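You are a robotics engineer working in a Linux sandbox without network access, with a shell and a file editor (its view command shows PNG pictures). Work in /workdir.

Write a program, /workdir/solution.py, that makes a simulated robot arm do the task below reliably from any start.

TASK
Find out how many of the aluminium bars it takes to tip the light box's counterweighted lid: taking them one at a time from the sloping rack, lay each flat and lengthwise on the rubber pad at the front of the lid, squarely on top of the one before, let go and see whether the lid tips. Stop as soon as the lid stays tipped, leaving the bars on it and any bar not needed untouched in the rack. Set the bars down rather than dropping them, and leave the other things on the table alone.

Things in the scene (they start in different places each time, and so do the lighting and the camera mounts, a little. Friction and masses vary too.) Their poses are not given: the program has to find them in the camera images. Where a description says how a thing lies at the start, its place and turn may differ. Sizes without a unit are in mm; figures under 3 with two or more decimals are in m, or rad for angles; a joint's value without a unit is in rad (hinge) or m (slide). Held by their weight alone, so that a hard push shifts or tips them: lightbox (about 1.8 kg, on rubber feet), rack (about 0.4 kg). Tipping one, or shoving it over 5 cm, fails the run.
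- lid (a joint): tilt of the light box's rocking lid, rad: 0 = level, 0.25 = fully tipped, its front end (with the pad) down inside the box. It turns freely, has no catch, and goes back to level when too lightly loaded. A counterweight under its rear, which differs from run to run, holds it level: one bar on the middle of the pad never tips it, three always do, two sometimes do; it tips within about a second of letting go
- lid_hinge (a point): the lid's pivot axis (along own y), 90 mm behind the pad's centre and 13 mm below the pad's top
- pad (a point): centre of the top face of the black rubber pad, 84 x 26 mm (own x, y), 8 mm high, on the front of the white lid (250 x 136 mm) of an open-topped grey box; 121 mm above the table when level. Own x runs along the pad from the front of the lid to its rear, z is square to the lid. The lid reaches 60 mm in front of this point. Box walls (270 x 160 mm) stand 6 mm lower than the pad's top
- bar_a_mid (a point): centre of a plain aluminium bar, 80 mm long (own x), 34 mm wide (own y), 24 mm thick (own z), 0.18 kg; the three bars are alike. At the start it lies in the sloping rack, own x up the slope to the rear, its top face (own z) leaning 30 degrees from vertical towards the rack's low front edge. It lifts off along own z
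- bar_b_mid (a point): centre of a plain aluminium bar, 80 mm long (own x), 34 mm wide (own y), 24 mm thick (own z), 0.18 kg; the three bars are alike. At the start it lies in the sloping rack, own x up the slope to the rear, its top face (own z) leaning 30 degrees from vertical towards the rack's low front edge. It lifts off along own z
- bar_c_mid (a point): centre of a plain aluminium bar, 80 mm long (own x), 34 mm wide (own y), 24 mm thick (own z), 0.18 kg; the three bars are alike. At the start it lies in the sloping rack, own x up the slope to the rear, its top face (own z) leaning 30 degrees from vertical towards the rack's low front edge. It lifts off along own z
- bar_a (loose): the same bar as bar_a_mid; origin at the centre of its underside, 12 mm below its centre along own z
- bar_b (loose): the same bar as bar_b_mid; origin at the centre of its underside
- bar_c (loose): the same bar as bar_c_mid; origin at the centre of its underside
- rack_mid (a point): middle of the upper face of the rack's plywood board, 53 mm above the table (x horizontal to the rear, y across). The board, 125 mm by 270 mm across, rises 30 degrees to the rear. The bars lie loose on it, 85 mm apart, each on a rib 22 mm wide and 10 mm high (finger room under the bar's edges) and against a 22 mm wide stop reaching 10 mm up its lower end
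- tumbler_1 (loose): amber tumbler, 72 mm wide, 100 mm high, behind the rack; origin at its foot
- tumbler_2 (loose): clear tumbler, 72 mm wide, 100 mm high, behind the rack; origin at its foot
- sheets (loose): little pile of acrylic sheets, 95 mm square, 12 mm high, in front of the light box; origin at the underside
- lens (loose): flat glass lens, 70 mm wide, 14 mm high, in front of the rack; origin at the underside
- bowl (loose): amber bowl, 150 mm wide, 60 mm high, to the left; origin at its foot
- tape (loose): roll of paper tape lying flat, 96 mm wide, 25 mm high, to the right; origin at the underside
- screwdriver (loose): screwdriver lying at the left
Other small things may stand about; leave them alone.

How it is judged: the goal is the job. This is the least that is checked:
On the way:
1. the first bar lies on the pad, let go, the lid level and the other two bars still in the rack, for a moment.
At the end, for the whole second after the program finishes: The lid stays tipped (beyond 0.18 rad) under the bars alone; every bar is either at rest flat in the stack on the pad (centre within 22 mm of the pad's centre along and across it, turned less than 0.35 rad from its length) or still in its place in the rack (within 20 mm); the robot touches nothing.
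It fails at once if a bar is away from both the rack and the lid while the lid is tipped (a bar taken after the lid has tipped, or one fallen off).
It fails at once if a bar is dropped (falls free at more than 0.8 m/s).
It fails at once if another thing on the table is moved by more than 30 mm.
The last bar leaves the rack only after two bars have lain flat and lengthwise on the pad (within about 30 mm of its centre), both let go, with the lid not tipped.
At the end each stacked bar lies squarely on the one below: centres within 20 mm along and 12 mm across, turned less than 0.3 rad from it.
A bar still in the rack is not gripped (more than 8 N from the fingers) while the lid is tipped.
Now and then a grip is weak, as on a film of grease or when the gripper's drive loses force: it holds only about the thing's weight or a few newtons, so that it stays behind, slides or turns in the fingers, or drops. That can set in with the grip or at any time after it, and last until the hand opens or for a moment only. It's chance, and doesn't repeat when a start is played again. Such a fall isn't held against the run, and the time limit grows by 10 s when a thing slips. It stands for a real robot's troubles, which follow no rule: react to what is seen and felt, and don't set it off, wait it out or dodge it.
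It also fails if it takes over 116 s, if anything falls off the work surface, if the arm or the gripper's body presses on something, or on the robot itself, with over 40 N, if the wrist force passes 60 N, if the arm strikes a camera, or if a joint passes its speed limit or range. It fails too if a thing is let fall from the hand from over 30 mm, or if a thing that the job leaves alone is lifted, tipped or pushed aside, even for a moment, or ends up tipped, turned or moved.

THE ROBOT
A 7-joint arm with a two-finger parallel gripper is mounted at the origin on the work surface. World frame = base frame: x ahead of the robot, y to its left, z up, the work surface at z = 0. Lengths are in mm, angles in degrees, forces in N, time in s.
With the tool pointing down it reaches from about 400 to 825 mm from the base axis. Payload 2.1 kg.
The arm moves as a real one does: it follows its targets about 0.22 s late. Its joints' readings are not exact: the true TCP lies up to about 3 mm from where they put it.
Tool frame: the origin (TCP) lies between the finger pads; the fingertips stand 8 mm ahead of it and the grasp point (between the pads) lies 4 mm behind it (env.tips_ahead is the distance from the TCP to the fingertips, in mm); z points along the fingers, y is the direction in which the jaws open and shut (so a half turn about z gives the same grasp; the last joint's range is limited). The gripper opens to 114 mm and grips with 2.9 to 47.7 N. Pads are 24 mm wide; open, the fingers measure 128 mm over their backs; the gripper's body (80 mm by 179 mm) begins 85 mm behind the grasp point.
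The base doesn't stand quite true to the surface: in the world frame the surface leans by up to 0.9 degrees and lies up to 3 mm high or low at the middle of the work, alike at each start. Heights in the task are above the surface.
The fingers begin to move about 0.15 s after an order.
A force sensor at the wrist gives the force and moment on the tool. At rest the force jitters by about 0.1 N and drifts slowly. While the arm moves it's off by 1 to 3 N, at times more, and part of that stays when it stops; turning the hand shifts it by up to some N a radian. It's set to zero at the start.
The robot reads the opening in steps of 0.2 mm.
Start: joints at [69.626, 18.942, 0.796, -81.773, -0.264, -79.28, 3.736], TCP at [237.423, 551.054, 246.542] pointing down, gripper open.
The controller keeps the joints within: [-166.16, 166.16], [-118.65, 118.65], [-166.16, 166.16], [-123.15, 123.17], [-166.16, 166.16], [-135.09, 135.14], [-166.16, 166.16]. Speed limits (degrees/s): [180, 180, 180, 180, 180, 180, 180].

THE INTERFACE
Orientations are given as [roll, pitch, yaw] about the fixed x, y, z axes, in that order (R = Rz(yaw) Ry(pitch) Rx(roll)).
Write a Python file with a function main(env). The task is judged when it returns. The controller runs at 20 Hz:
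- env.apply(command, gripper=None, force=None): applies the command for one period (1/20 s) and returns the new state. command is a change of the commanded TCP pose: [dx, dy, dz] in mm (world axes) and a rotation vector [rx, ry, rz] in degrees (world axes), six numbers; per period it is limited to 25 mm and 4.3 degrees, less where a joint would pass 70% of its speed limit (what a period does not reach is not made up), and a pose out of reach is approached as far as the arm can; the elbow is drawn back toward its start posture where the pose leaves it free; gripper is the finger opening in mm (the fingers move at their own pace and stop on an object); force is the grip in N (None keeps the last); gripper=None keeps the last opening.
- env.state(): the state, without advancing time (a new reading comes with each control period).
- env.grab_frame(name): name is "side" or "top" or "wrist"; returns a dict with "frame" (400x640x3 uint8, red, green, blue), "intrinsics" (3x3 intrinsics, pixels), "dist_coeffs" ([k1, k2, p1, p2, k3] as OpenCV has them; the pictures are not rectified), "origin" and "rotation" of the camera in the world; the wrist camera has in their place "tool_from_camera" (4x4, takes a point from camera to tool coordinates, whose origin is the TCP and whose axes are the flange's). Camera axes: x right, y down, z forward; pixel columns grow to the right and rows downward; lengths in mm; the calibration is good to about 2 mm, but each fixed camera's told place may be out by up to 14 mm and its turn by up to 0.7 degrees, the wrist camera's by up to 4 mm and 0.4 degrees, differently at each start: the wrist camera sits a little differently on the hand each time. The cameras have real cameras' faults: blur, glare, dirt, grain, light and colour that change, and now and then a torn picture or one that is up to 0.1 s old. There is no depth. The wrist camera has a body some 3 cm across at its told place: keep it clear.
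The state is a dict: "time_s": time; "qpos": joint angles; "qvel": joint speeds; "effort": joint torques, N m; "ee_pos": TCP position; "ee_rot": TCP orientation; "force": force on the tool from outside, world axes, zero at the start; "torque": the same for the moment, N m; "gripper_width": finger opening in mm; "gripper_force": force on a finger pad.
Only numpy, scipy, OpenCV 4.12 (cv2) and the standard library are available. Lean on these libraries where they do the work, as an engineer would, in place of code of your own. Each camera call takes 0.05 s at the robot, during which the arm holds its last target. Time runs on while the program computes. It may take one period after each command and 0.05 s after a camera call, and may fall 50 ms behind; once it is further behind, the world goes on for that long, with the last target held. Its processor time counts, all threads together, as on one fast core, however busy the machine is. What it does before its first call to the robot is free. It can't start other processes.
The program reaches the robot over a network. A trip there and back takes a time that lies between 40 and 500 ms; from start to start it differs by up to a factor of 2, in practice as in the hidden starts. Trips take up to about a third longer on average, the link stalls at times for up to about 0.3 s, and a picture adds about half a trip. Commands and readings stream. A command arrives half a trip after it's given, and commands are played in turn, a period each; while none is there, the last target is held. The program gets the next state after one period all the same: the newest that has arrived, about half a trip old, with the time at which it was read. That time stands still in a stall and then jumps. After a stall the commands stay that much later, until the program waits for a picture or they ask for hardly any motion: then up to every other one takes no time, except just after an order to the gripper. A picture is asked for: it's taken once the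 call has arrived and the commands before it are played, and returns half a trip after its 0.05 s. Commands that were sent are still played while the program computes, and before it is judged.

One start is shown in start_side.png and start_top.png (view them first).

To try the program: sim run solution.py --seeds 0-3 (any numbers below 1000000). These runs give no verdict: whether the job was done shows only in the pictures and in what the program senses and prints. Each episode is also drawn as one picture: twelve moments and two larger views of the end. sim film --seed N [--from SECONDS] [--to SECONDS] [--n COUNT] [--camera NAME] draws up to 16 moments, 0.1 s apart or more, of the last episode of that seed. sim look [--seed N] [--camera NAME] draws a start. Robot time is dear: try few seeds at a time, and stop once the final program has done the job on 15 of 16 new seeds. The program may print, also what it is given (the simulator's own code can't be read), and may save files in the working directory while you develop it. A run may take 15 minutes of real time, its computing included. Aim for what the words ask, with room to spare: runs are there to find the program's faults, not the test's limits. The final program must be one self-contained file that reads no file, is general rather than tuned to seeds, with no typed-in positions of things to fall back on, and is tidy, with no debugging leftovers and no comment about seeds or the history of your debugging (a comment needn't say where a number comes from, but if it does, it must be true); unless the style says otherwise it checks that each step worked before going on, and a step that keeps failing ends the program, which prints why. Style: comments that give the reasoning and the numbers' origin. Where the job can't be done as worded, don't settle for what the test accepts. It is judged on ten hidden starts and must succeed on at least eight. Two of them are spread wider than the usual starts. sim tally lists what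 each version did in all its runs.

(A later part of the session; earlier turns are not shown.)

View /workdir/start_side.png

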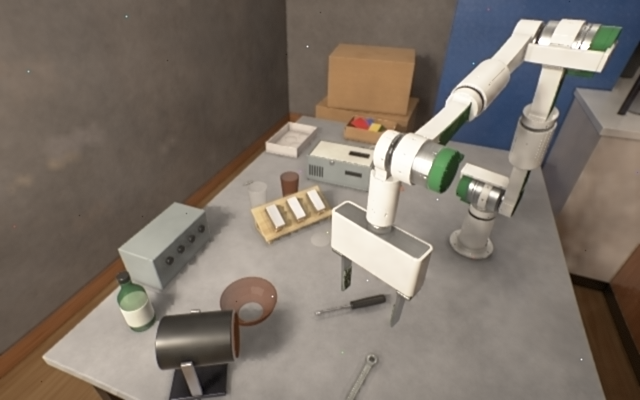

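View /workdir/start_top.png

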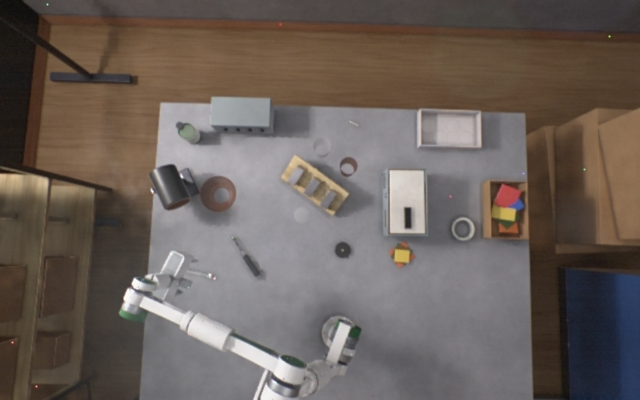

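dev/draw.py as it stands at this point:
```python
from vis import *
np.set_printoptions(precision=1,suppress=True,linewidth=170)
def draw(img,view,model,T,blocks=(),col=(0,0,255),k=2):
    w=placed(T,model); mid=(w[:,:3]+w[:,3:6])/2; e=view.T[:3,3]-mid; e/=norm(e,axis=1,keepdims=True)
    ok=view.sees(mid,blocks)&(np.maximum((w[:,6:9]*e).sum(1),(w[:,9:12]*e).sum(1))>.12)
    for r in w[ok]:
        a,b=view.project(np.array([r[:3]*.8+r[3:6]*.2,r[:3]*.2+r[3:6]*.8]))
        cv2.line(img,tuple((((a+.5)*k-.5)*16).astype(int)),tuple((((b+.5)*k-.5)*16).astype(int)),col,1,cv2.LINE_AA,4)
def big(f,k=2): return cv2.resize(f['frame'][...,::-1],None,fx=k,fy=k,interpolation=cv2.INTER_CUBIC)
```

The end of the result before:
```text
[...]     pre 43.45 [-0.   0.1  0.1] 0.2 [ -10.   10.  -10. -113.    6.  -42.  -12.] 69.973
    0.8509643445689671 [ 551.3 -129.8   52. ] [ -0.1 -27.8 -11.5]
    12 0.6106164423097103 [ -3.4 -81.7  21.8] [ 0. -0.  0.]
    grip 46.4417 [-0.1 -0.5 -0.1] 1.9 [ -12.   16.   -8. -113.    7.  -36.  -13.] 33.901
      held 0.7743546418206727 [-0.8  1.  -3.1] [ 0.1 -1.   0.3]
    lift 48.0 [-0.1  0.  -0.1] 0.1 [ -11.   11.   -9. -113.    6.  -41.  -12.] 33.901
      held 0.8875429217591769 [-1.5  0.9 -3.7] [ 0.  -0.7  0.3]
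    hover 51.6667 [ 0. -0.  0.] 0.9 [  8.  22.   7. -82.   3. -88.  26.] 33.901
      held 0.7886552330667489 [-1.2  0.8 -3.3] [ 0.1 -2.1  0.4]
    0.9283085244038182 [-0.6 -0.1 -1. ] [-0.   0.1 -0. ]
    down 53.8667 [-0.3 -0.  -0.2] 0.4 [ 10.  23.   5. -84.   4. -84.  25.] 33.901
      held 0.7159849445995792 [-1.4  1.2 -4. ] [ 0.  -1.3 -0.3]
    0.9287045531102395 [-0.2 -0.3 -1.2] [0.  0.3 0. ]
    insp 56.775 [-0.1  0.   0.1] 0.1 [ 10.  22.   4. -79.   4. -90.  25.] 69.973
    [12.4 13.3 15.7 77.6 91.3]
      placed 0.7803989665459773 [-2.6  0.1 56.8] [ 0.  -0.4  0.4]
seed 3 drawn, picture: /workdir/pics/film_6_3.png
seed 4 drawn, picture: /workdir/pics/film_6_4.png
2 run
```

```bash
cd /workdir/dev; python3 -c "
import pickle,glob,cv2,numpy as np
D=[pickle.load(open(f,'rb')) for f in sorted(glob.glob('b_*.pkl'))]
I=[D[0]['views'][i][1]['frame'][...,::-1] for i in (0,1,2,3,4,5,6,7,11,12,18,19)]
cv2.imwrite('../m.png',np.vstack([np.hstack(I[i:i+3]) for i in (0,3,6,9)]))"
```

View /workdir/m.png

View /workdir/pics/film_6_4.png

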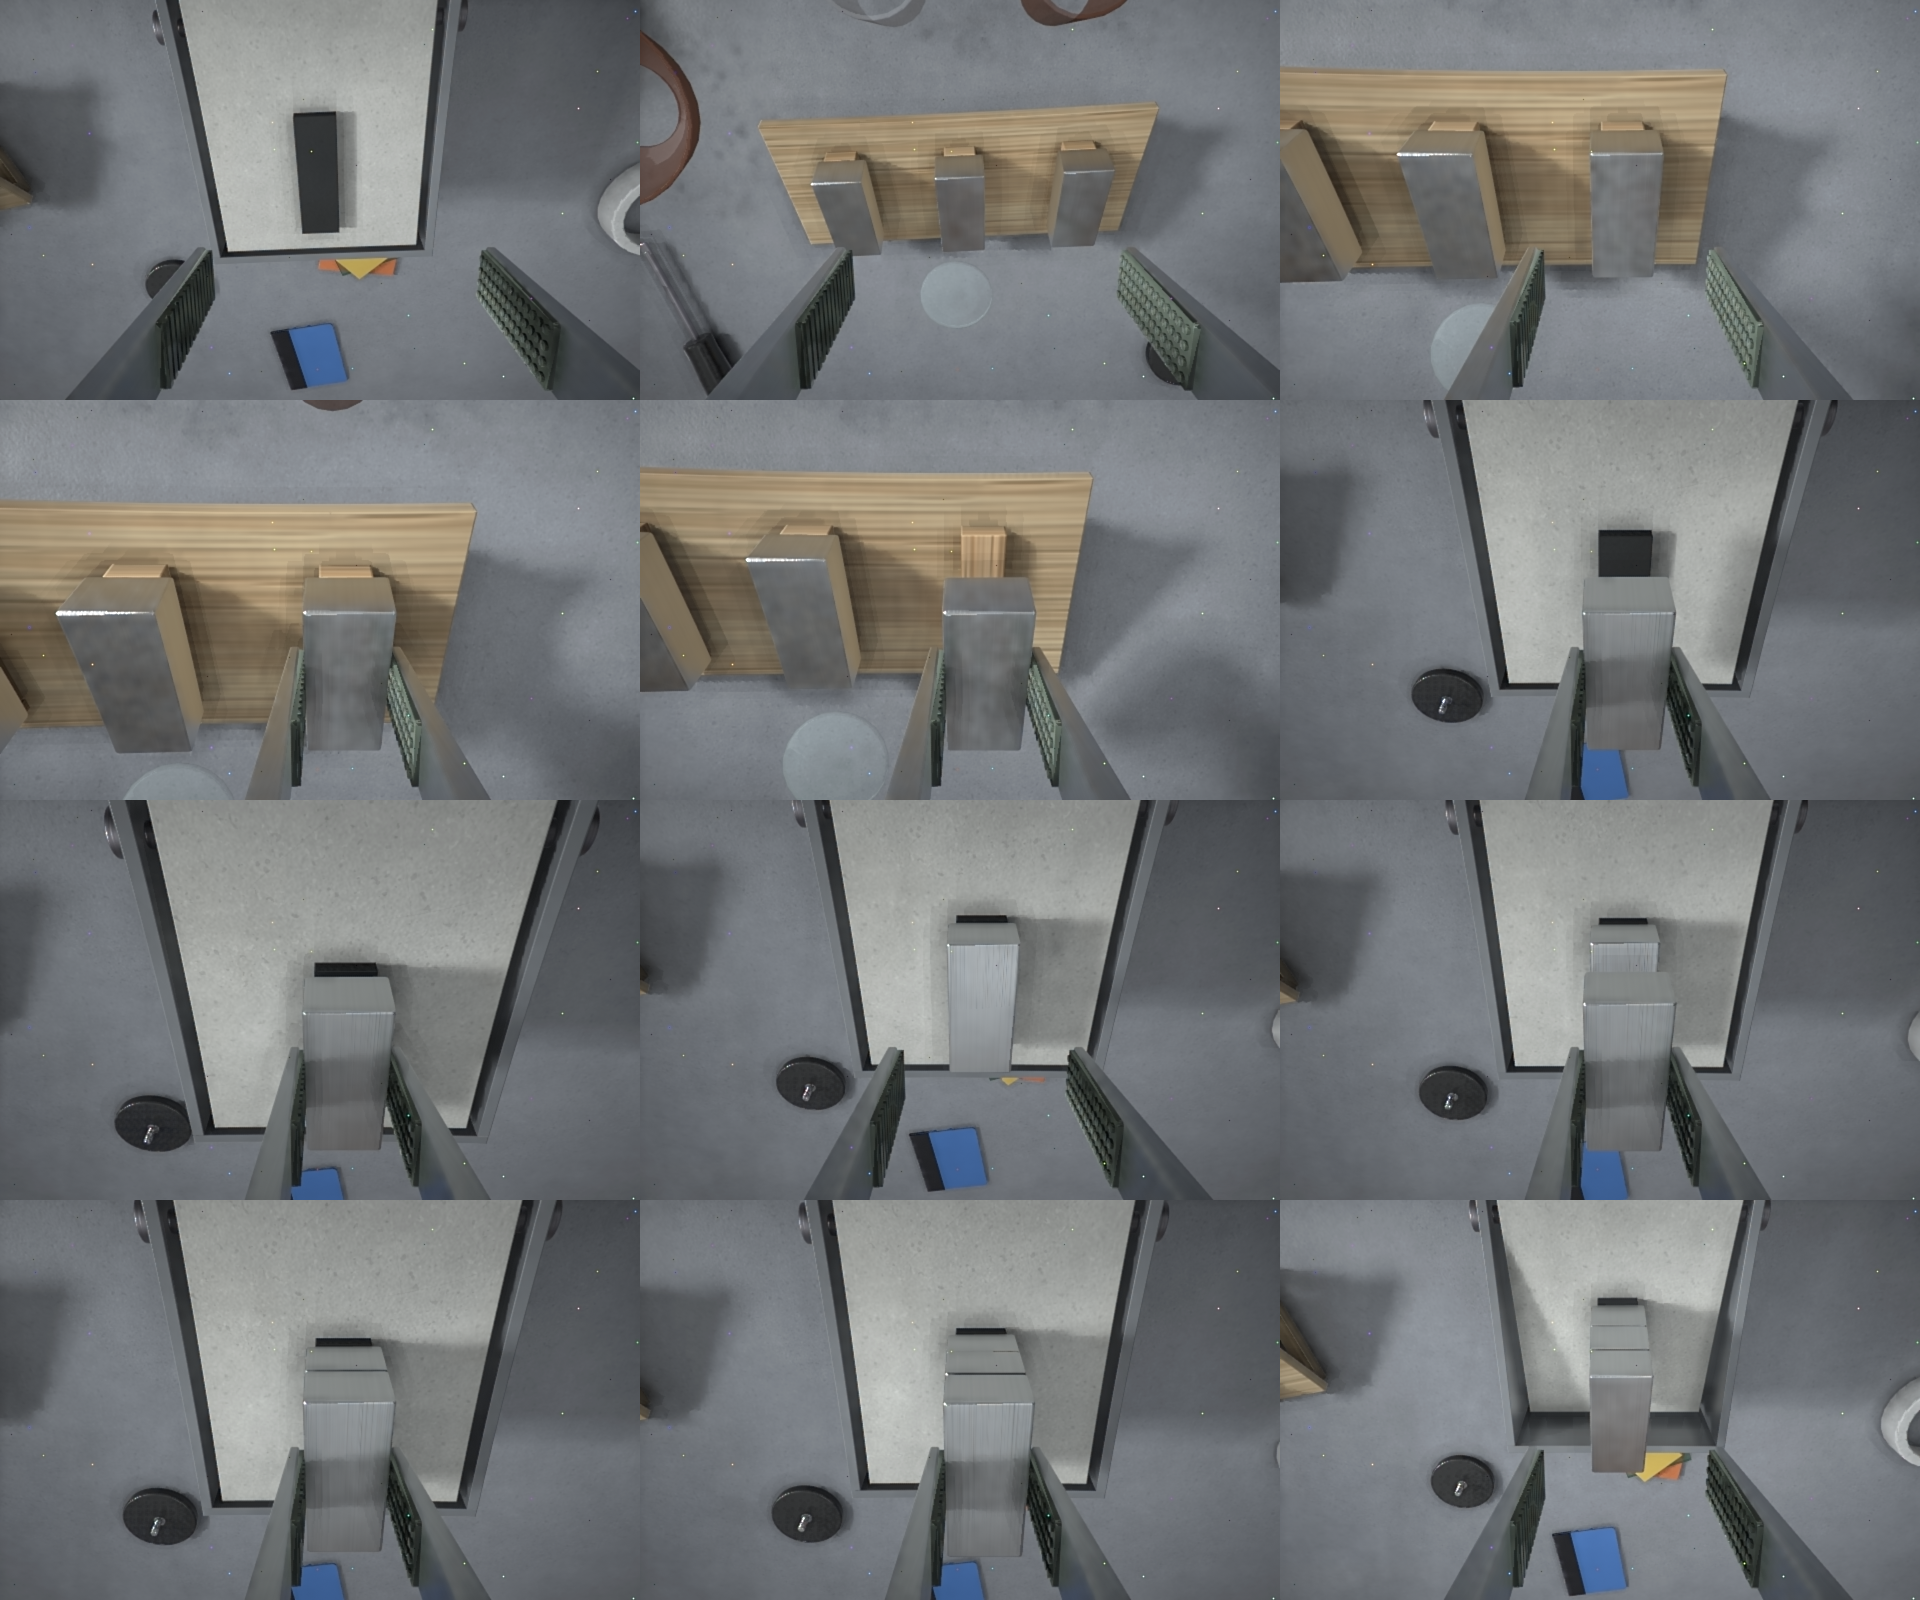

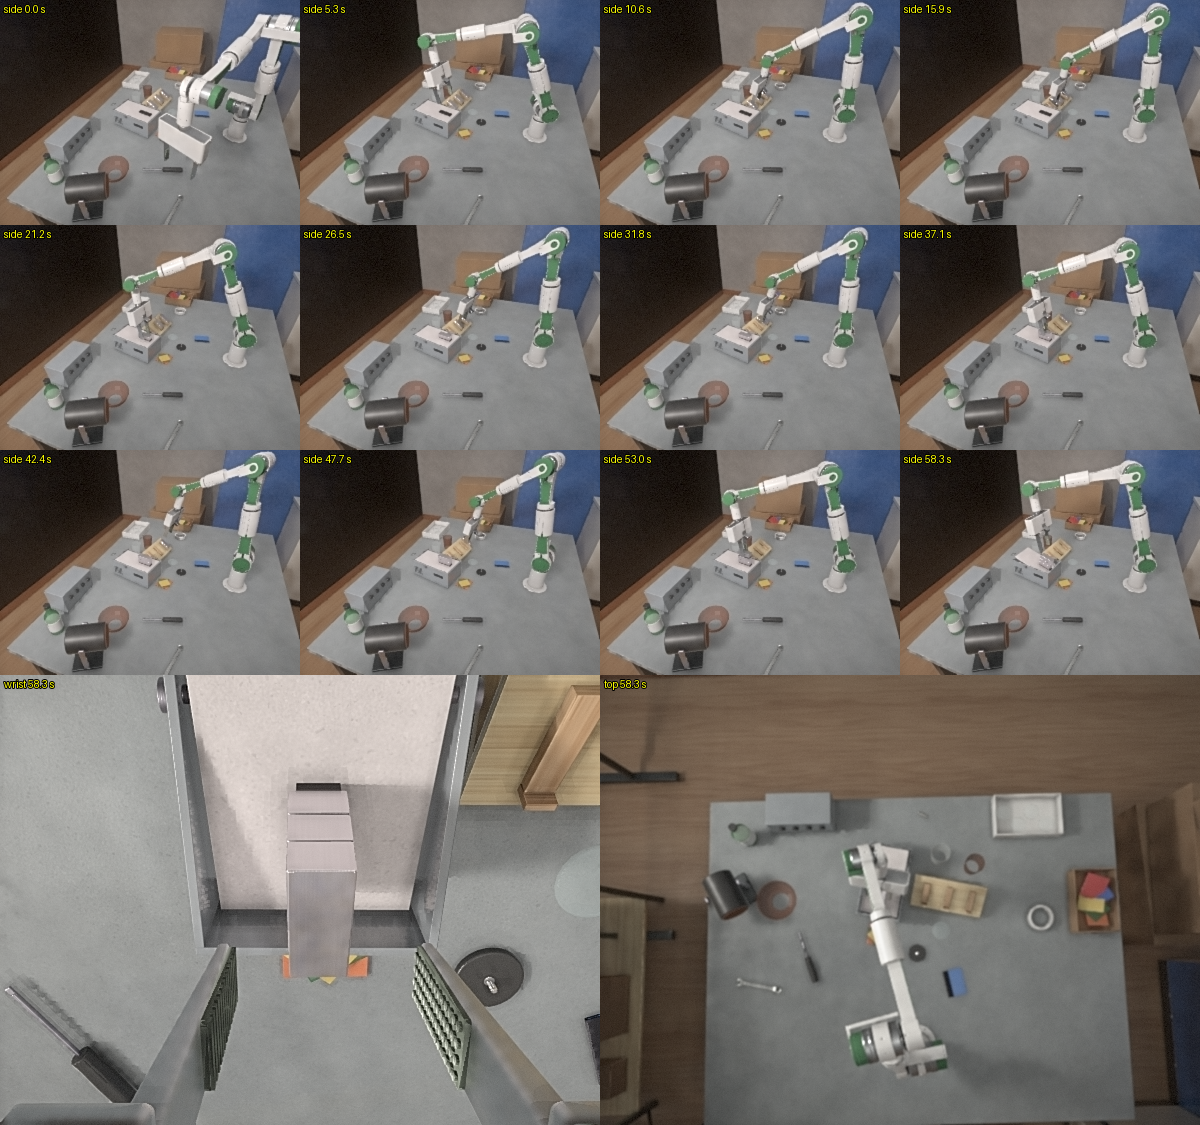

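```bash
cd /workdir/dev; cat > t3.py <<'E'
from draw import *
import pickle,glob,time
D=[pickle.load(open(fn,'rb')) for fn in sorted(glob.glob('b_*.pkl'))]
A=[pickle.load(open(fn,'rb')) for fn in sorted(glob.glob('a_*.pkl'))]
for th in (0,4,6,8,10):
    M=BOARD_EDGES.copy(); r=(M[:,0]>62)&(M[:,3]>62); M[r,2]=M[r,5]=-th
    print('th',th)
    for d in D+A[:2]:
        o=[]
        R=d['info']['rack'] if 'info' in d else d['R']; R=pose(R[:3,3],(0,-29.5,coords(R)[1][2]))
        for tag,f,tool,s in d['views']:
            if tag in('rack','pre','rack200','rack90'):
                T,q=fit([View(f,tool,s['gripper_width'])],M,R,(8,5,4,1,1.5,2),blocks=[(R@S,BAR) for S in SLOTS],reach=20);o+=[f'{T[0,3]:.1f} {T[2,3]:.1f} {coords(T)[1][1]:.1f} {q:.2f} |']
        print('  ',*o)
for pz in (0,-8):
  L=LID_EDGES.copy(); r=(L[:,0]==42)&(L[:,3]==42); L[r,2]=L[r,5]=pz
  for sh in (0,.3,.5,.7):
    M=block_edges(BAR-sh); print('shrink',pz,sh)
    for d in D:
        k=0;o=[]
        for tag,f,tool,s in d['views']:
            if tag=='insp':
                v=View(f,tool,s['gripper_width']); P=lid_at(d['info']['pad'],FULL_TILT*(k==2))
                P,q0=fit([v],L,P,(2,2,3,.5,1,1),blocks=[(P@shift(z=12+24*j),BAR) for j in range(k+1)])
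                T,q=fit([v],M,P@shift(z=12+24*k),(4,3,4,.3,.5,2)); o+=[(inv(P)@T)[:3,3]-(0,0,12+24*k),round(q,2),round(q0,2),round(P[2,3],1)];k+=1
        print('  ',*o)
for s,c,k in D[1]['log']:
    if 12<s['time_s']<15.5 or 19<s['time_s']<23: print(s['time_s'],s['ee_pos'],s['force'],round(s['gripper_width'],1),round(s['gripper_force'],1),k)
E
python3 t3.py
```

```text
th 0
   475.3 57.9 -27.3 0.81 | 473.2 60.3 -29.0 0.91 | 473.1 56.6 -28.8 0.83 | 472.7 58.1 -29.2 0.91 |
   553.2 53.2 -27.1 0.79 | 552.8 54.5 -29.2 0.86 | 552.5 51.9 -29.1 0.78 | 551.2 54.4 -29.1 0.85 |
   515.8 56.6 -28.1 0.64 | 516.4 55.4 -28.7 0.74 |
   584.1 52.8 -29.1 0.90 | 584.1 52.0 -29.0 0.85 |
th 4
   473.9 56.6 -28.5 0.90 | 472.5 58.2 -29.3 0.91 | 472.3 56.0 -29.1 0.90 | 472.1 56.6 -29.4 0.90 |
   551.8 51.8 -28.2 0.86 | 552.3 52.9 -29.5 0.87 | 551.8 51.4 -29.0 0.86 | 550.6 52.8 -29.4 0.86 |
   515.7 56.5 -28.3 0.65 | 516.1 55.2 -28.9 0.76 |
   583.9 52.5 -29.4 0.91 | 583.8 51.7 -29.3 0.88 |
th 6
   473.0 56.0 -29.0 0.92 | 472.1 57.1 -29.5 0.91 | 471.9 55.6 -29.3 0.90 | 471.9 55.8 -29.6 0.90 |
   551.0 51.3 -28.8 0.89 | 552.1 52.1 -29.7 0.87 | 551.4 51.1 -29.2 0.89 | 550.3 51.9 -29.5 0.87 |
   515.6 56.4 -28.5 0.65 | 516.0 55.1 -29.1 0.77 |
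   583.8 52.4 -29.5 0.91 | 583.6 51.5 -29.5 0.88 |
th 8
   472.2 55.4 -29.6 0.92 | 471.7 55.9 -29.7 0.91 | 471.4 55.3 -29.5 0.89 | 471.6 54.9 -29.7 0.90 |
   550.3 50.7 -29.3 0.90 | 551.8 51.2 -29.8 0.86 | 551.1 50.8 -29.4 0.90 | 550.1 51.0 -29.7 0.87 |
   515.5 56.3 -28.6 0.66 | 515.9 54.9 -29.2 0.77 |
   583.7 52.2 -29.7 0.90 | 583.5 51.3 -29.6 0.88 |
th 10
   471.4 54.7 -30.1 0.90 | 471.4 54.7 -29.8 0.91 | 471.0 55.0 -29.7 0.86 | 471.3 54.0 -29.8 0.90 |
   549.5 50.1 -29.9 0.89 | 551.6 50.3 -30.0 0.85 | 550.7 50.5 -29.6 0.89 | 549.8 50.1 -29.8 0.87 |
   515.5 56.2 -28.7 0.66 | 515.8 54.8 -29.3 0.78 |
   583.6 52.1 -29.9 0.90 | 583.3 51.1 -29.8 0.87 |
shrink 0 0
   [-0.9  0.2 -4.1] 0.78 0.93 123.3 [-1.6  0.  -5.6] 0.76 0.93 123.5 [-0.1 -0.4 -1.6] 0.79 0.93 100.8
   [ 0.2  0.7 -4. ] 0.77 0.92 118.7 [-2.7  0.5 -5.8] 0.78 0.93 119.4 [-3.1 -0.1 -3.7] 0.81 0.92 96.0
shrink 0 0.3
   [ 0.5  0.2 -1.9] 0.79 0.93 123.3 [-0.3  0.1 -3.3] 0.76 0.93 123.5 [ 1.8 -0.2  0.5] 0.79 0.93 100.8
   [ 1.3  0.8 -1.7] 0.8 0.92 118.7 [-1.5  0.6 -3.4] 0.8 0.93 119.4 [-0.9  0.  -1.2] 0.77 0.92 96.0
shrink 0 0.5
   [ 1.4  0.2 -0.3] 0.78 0.93 123.3 [ 0.5  0.2 -1.8] 0.75 0.93 123.5 [ 3.1 -0.1  2. ] 0.77 0.93 100.8
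   [2.3 0.8 0. ] 0.82 0.92 118.7 [-0.7  0.6 -1.6] 0.78 0.93 119.4 [0.5 0.1 0.4] 0.75 0.92 96.0
shrink 0 0.7
   [2.4 0.3 1.3] 0.77 0.93 123.3 [ 1.4  0.3 -0.2] 0.73 0.93 123.5 [ 1.3 -0.   0.8] 0.76 0.93 100.8
   [3.1 0.9 1.7] 0.82 0.92 118.7 [ 0.   0.7 -0.1] 0.78 0.93 119.4 [-0.4 -0.5 -0.8] 0.7 0.92 96.0
shrink -8 0
   [-0.7  0.2 -4. ] 0.78 0.99 123.2 [-1.3  0.2 -5.4] 0.78 0.99 123.4 [-0.  -0.3 -1.7] 0.79 0.98 100.7
   [ 0.1  0.7 -4.1] 0.77 0.99 118.6 [-1.   0.5 -5.1] 0.79 0.99 118.8 [-2.7 -0.1 -3.6] 0.82 0.98 95.9
shrink -8 0.3
   [ 0.7  0.2 -1.8] 0.8 0.99 123.2 [-0.1  0.1 -3.2] 0.77 0.99 123.4 [ 2.  -0.2  0.6] 0.79 0.98 100.7
   [ 1.8  0.8 -1.4] 0.8 0.99 118.6 [ 0.7  0.6 -2.4] 0.79 0.99 118.8 [-0.5 -0.  -1.2] 0.77 0.98 95.9
shrink -8 0.5
   [ 1.7  0.3 -0.2] 0.79 0.99 123.2 [ 0.8  0.2 -1.7] 0.75 0.99 123.4 [ 3.3 -0.1  2. ] 0.77 0.98 100.7
   [2.6 0.8 0.2] 0.82 0.99 118.6 [ 1.7  0.7 -0.6] 0.77 0.99 118.8 [0.9 0.1 0.4] 0.75 0.98 95.9
shrink -8 0.7
   [2.6 0.3 1.4] 0.78 0.99 123.2 [ 1.6  0.3 -0.1] 0.74 0.99 123.4 [ 4.6 -0.   3.5] 0.76 0.98 100.7
   [3.5 0.9 1.9] 0.82 0.99 118.6 [2.5 0.7 0.9] 0.79 0.99 118.8 [-0.1 -0.5 -0.8] 0.7 0.98 95.9
12.0417 [550.4 -38.9  79.5] [ 0.2  0.8 -0.4] 70.0 0.0 {}
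12.0917 [551.9 -39.   77.5] [ 0.4  1.2 -0.1] 70.0 0.0 {}
12.1417 [553.1 -39.1  76. ] [ 0.3  1.1 -0.3] 70.0 0.0 {}
12.1833 [553.9 -39.2  75. ] [ 0.3  1.5 -0.1] 70.0 0.0 {'gripper': 0, 'force': 40}
12.225 [554.5 -39.3  74.3] [ 0.1  1.3 -0.6] 70.0 0.0 {}
12.275 [555.  -39.3  73.8] [ 0.3  1.5 -0.3] 70.0 0.0 {}
12.3417 [555.5 -39.3  73.4] [0.3 1.5 0. ] 70.0 0.0 {}
12.3833 [555.7 -39.3  73.3] [0.3 1.2 0.3] 70.0 0.0 {}
12.425 [555.9 -39.3  73.2] [ 0.1  1.5 -0.2] 70.0 0.0 {}
12.4833 [556.  -39.4  73.1] [ 0.1  1.6 -0.3] 70.0 0.0 {}
12.5417 [556.1 -39.4  73.1] [ 0.2  1.2 -0.2] 69.8 0.0 {}
12.575 [556.1 -39.4  73.1] [ 0.4  1.5 -0. ] 67.8 0.0 {}
12.6333 [556.1 -39.3  73. ] [ 0.2  1.4 -0.1] 61.6 0.0 {}
12.6833 [556.2 -39.3  73. ] [ 0.4  1.4 -0.3] 55.4 0.0 {}
12.725 [556.2 -39.3  73. ] [ 0.2  1.5 -0. ] 49.9 0.0 {}
12.7917 [556.2 -39.3  73. ] [0.3 1.4 0. ] 40.9 0.0 {}
12.8417 [556.2 -39.6  73. ] [ 0.  -0.1  0.8] 34.2 0.6 {}
12.875 [556.2 -39.7  73. ] [-0.3  2.3  0.7] 33.9 39.9 {}
12.9333 [556.2 -39.7  73. ] [-0.3  1.2 -0. ] 33.9 39.9 {}
12.9667 [556.2 -39.7  73. ] [-0.2  1.5  0.2] 33.9 39.9 {}
13.0417 [556.2 -39.7  73. ] [-0.1  1.2  0. ] 33.9 39.9 {}
13.0833 [556.2 -39.7  73. ] [-0.3  1.5 -0.1] 33.9 39.9 {}
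13.1417 [556.2 -39.7  73. ] [-0.1  1.4  0.1] 33.9 39.9 {}
13.1833 [556.2 -39.7  73. ] [-0.1  1.2 -0. ] 33.9 39.9 {}
13.2333 [556.2 -39.7  73. ] [-0.2  1.4  0. ] 33.9 39.9 {}
13.2917 [556.2 -39.7  73. ] [-0.2  1.5 -0.1] 33.9 39.9 {}
13.3417 [556.2 -39.7  73. ] [-0.3  1.3 -0. ] 33.9 39.9 {}
13.3917 [556.2 -39.7  73. ] [-0.2  1.4 -0.1] 33.9 39.9 {}
13.4417 [556.2 -39.7  73. ] [-0.1  1.3  0.1] 33.9 39.9 {}
13.9083 [556.2 -39.7  73. ] [-0.7  1.3  1. ] 33.9 39.9 {}
13.9583 [556.2 -39.7  73. ] [-0.7  1.5  1.1] 33.9 39.9 {}
14.0 [556.2 -39.7  73. ] [-0.7  1.5  1.3] 33.9 39.9 {}
14.05 [556.2 -39.7  73. ] [-0.7  1.4  1.2] 33.9 39.9 {}
14.0833 [556.2 -39.7  73. ] [-0.7  1.5  1.3] 33.9 39.9 {}
14.1417 [556.2 -39.7  73. ] [-0.7  1.5  1.3] 33.9 39.9 {}
14.2 [556.2 -39.7  73. ] [-0.9  1.1  1.4] 33.9 39.9 {}
14.25 [556.2 -39.7  73. ] [-0.6  1.1  1. ] 33.9 39.9 {}
14.3 [556.1 -39.7  73.1] [ 1.5  1.1 -2.7] 33.9 39.9 {}
14.3583 [555.3 -40.1  74.4] [ 1.3  0.7 -2. ] 33.9 39.9 {}
14.4 [554.3 -39.8  76.2] [ 1.6  0.4 -2.2] 33.9 39.9 {}
14.45 [552.9 -38.9  79.1] [ 0.4  0.5 -1.7] 33.9 39.9 {}
14.5 [551.6 -38.2  82.8] [ 0.1  0.8 -1.3] 33.9 39.9 {}
14.5583 [549.8 -37.6  87.5] [ 0.5  0.8 -1.5] 33.9 39.9 {}
14.6083 [547.7 -37.2  91.6] [ 0.2  0.9 -1.7] 33.9 39.9 {}
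14.6583 [545.7 -36.8  95.5] [ 0.3  1.2 -1.6] 33.9 39.9 {}
14.7 [544.2 -36.5  98.5] [-0.6  1.3 -2.2] 33.9 39.9 {}
14.75 [542.5 -36.  101.7] [ 0.1  1.  -1.9] 33.9 39.9 {}
14.8 [541.3 -35.4 104.1] [ 0.1  0.7 -1.4] 33.9 39.9 {}
14.8583 [540.2 -34.7 106. ] [ 0.   1.1 -2. ] 33.9 39.9 {}
14.9 [539.7 -34.1 106.8] [ 0.2  1.9 -2.3] 33.9 39.9 {}
14.9417 [539.2 -34.3 107.3] [-0.1  1.  -2.2] 33.9 39.9 {}
15.0 [538.8 -34.6 107.8] [ 0.1  0.9 -2.1] 33.9 39.9 {}
15.4583 [538.2 -34.9 108.4] [ 0.   1.  -2.1] 33.9 39.9 {}
19.025 [546.8 122.5 169. ] [ 0.6  1.4 -1.2] 33.9 39.9 {}
19.075 [546.6 122.4 167.6] [ 0.3  1.3 -1.4] 33.9 39.9 {}
19.125 [546.3 122.3 165.9] [ 0.2  1.1 -1.8] 33.9 39.9 {}
19.175 [546.  122.3 164.1] [ 0.5  1.5 -1.8] 33.9 39.9 {}
19.2333 [545.7 122.2 161.9] [ 0.1  1.6 -1.5] 33.9 39.9 {}
19.275 [545.5 122.2 160.3] [ 0.3  1.3 -1.8] 33.9 39.9 {}
19.3167 [545.4 122.1 158.7] [ 0.7  1.  -1.4] 33.9 39.9 {}
19.3833 [545.2 122.1 156.1] [ 0.2  1.1 -1.3] 33.9 39.9 {}
19.4333 [545.1 122.1 154.1] [ 0.2  1.2 -1.7] 33.9 39.9 {}
19.4667 [545.  122.1 152.8] [ 0.1  1.2 -1.6] 33.9 39.9 {}
19.525 [544.9 122.1 150.6] [ 0.1  1.2 -1.6] 33.9 39.9 {}
19.575 [544.9 122.  148.7] [ 0.1  1.4 -1.4] 33.9 39.9 {}
19.6333 [544.8 122.  146.7] [ 0.4  1.  -1.2] 33.9 39.9 {}
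19.6833 [544.8 122.  145. ] [ 0.4  1.  -1.2] 33.9 39.9 {}
19.7333 [544.8 122.  143.5] [-0.   1.  -1.7] 33.9 39.9 {}
19.775 [544.7 122.  142.3] [-0.   1.1 -1.7] 33.9 39.9 {}
19.825 [544.7 122.  141. ] [-0.   1.3 -1.3] 33.9 39.9 {}
19.8833 [544.7 121.9 139.8] [ 0.4  1.  -1.4] 33.9 39.9 {}
19.925 [544.7 121.9 139.1] [ 0.3  1.5 -1.6] 33.9 39.9 {}
19.975 [544.7 121.9 138.4] [ 0.2  1.3 -1.5] 33.9 39.9 {}
20.025 [544.7 121.9 138. ] [ 0.5  1.4 -1.7] 33.9 39.9 {}
20.0667 [544.7 121.9 137.7] [ 0.3  1.2 -1.6] 33.9 39.9 {}
20.1333 [544.7 121.8 137.5] [ 0.3  1.4 -1.7] 33.9 39.9 {}
20.1833 [544.7 121.8 137.4] [ 0.3  1.3 -1.4] 33.9 39.9 {}
20.6167 [544.7 121.5 137.2] [ 0.4  1.2 -1.7] 33.9 39.9 {'gripper': 70, 'force': None}
20.6833 [544.7 121.5 137.2] [ 0.2  1.2 -1.5] 33.9 39.9 {}
20.725 [544.7 121.5 137.2] [ 0.3  1.3 -1.6] 33.9 39.9 {}
20.7833 [544.7 121.5 137.2] [ 0.4  1.3 -1.6] 33.9 39.9 {}
20.8333 [544.7 121.5 137.2] [ 0.3  1.3 -1.6] 33.9 39.9 {}
20.8833 [544.7 121.5 137.2] [ 0.3  1.4 -1.6] 33.9 39.9 {}
20.9333 [544.7 121.5 137.2] [ 0.3  1.3 -1.6] 33.9 39.9 {}
20.9833 [544.7 121.5 137.2] [0.3 1.3 0.2] 34.7 0.0 {}
21.025 [544.8 121.4 137.3] [-0.1  1.3  0.5] 38.4 0.0 {}
21.075 [544.6 121.5 137.2] [ 0.   1.4 -0.1] 44.3 0.0 {}
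21.1333 [544.7 121.4 137.3] [-0.3  1.5  0.5] 51.8 0.0 {}
21.1833 [544.7 121.4 137.3] [0.2 1.4 0.4] 58.4 0.0 {}
21.225 [544.7 121.5 137.3] [0.3 1.3 0.4] 64.0 0.0 {}
21.2833 [544.7 121.4 137.3] [0.  1.4 0.4] 68.3 0.0 {}
21.325 [544.7 121.4 137.3] [0.2 1.1 0.3] 69.3 0.0 {}
21.3833 [544.8 121.3 137.3] [0.3 1.3 0.5] 69.8 0.0 {}
21.425 [544.7 121.2 137.2] [0.1 1.4 0.1] 70.0 0.0 {}
21.475 [544.8 121.2 137.3] [0.4 1.3 0.4] 70.0 0.0 {}
21.5333 [544.8 121.2 137.2] [0.1 1.2 0.2] 70.0 0.0 {}
21.5583 [544.8 121.2 137.3] [-0.1  1.5  0.4] 70.0 0.0 {}
21.625 [544.8 121.2 137.2] [0.2 1.4 0.3] 70.0 0.0 {}
21.6833 [544.8 121.4 137.3] [0.1 1.6 0.5] 70.0 0.0 {}
21.7167 [544.8 121.4 137.2] [0.1 1.5 0.2] 70.0 0.0 {}
21.7833 [544.5 121.4 137.3] [0.3 1.5 0.3] 70.0 0.0 {}
21.8167 [543.8 121.3 137.4] [0.1 1.4 0.2] 70.0 0.0 {}
21.875 [542.6 121.1 138.2] [-0.1  1.2 -0.6] 70.0 0.0 {}
21.9333 [542.4 121.1 141.2] [-0.   1.1  0.5] 70.0 0.0 {}
21.9833 [542.9 121.1 145.3] [0.2 1.5 0.8] 70.0 0.0 {}
22.025 [543.3 121.2 149.4] [0.5 2.2 0.3] 70.0 0.0 {}
22.075 [543.7 121.3 154.5] [0.4 1.1 0.6] 70.0 0.0 {}
22.125 [544.1 121.4 159.9] [ 0.2  1.2 -0.1] 70.0 0.0 {}
22.1833 [544.4 121.5 166. ] [ 0.6  1.9 -0.1] 70.0 0.0 {}
22.2167 [544.5 121.5 169.3] [ 1.   1.7 -0.5] 70.0 0.0 {}
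22.275 [544.7 121.6 174.6] [ 0.6  1.1 -0.5] 70.0 0.0 {}
22.3167 [544.8 121.6 177.9] [0.7 1.2 0.4] 70.0 0.0 {}
22.375 [544.8 121.6 181.4] [0.9 1.2 0.3] 70.0 0.0 {}
22.4333 [544.8 121.6 183.7] [0.6 1.8 0.2] 70.0 0.0 {}
22.475 [544.8 121.6 184.8] [0.1 1.5 0. ] 70.0 0.0 {}
22.525 [544.7 121.6 185.6] [0.2 1.3 0.1] 70.0 0.0 {}
22.5667 [544.7 121.6 186. ] [ 0.4  1.1 -0. ] 70.0 0.0 {}
22.625 [544.6 121.6 186.4] [0.2 1.3 0.3] 70.0 0.0 {}
22.675 [544.6 121.6 186.6] [0.4 1.1 0. ] 70.0 0.0 {}
22.7333 [544.6 121.6 186.8] [0.3 1.1 0.3] 70.0 0.0 {}
22.775 [544.6 121.6 186.8] [0.3 1.4 0.2] 70.0 0.0 {}
22.8333 [544.6 121.6 186.9] [0.2 1.1 0.1] 70.0 0.0 {}
22.875 [544.6 121.6 187. ] [ 0.4  1.1 -0. ] 70.0 0.0 {}
22.9333 [544.6 121.6 187. ] [ 0.2  1.2 -0.1] 70.0 0.0 {}
22.9833 [544.7 121.6 187.1] [ 0.4  1.  -0.1] 70.0 0.0 {}
```

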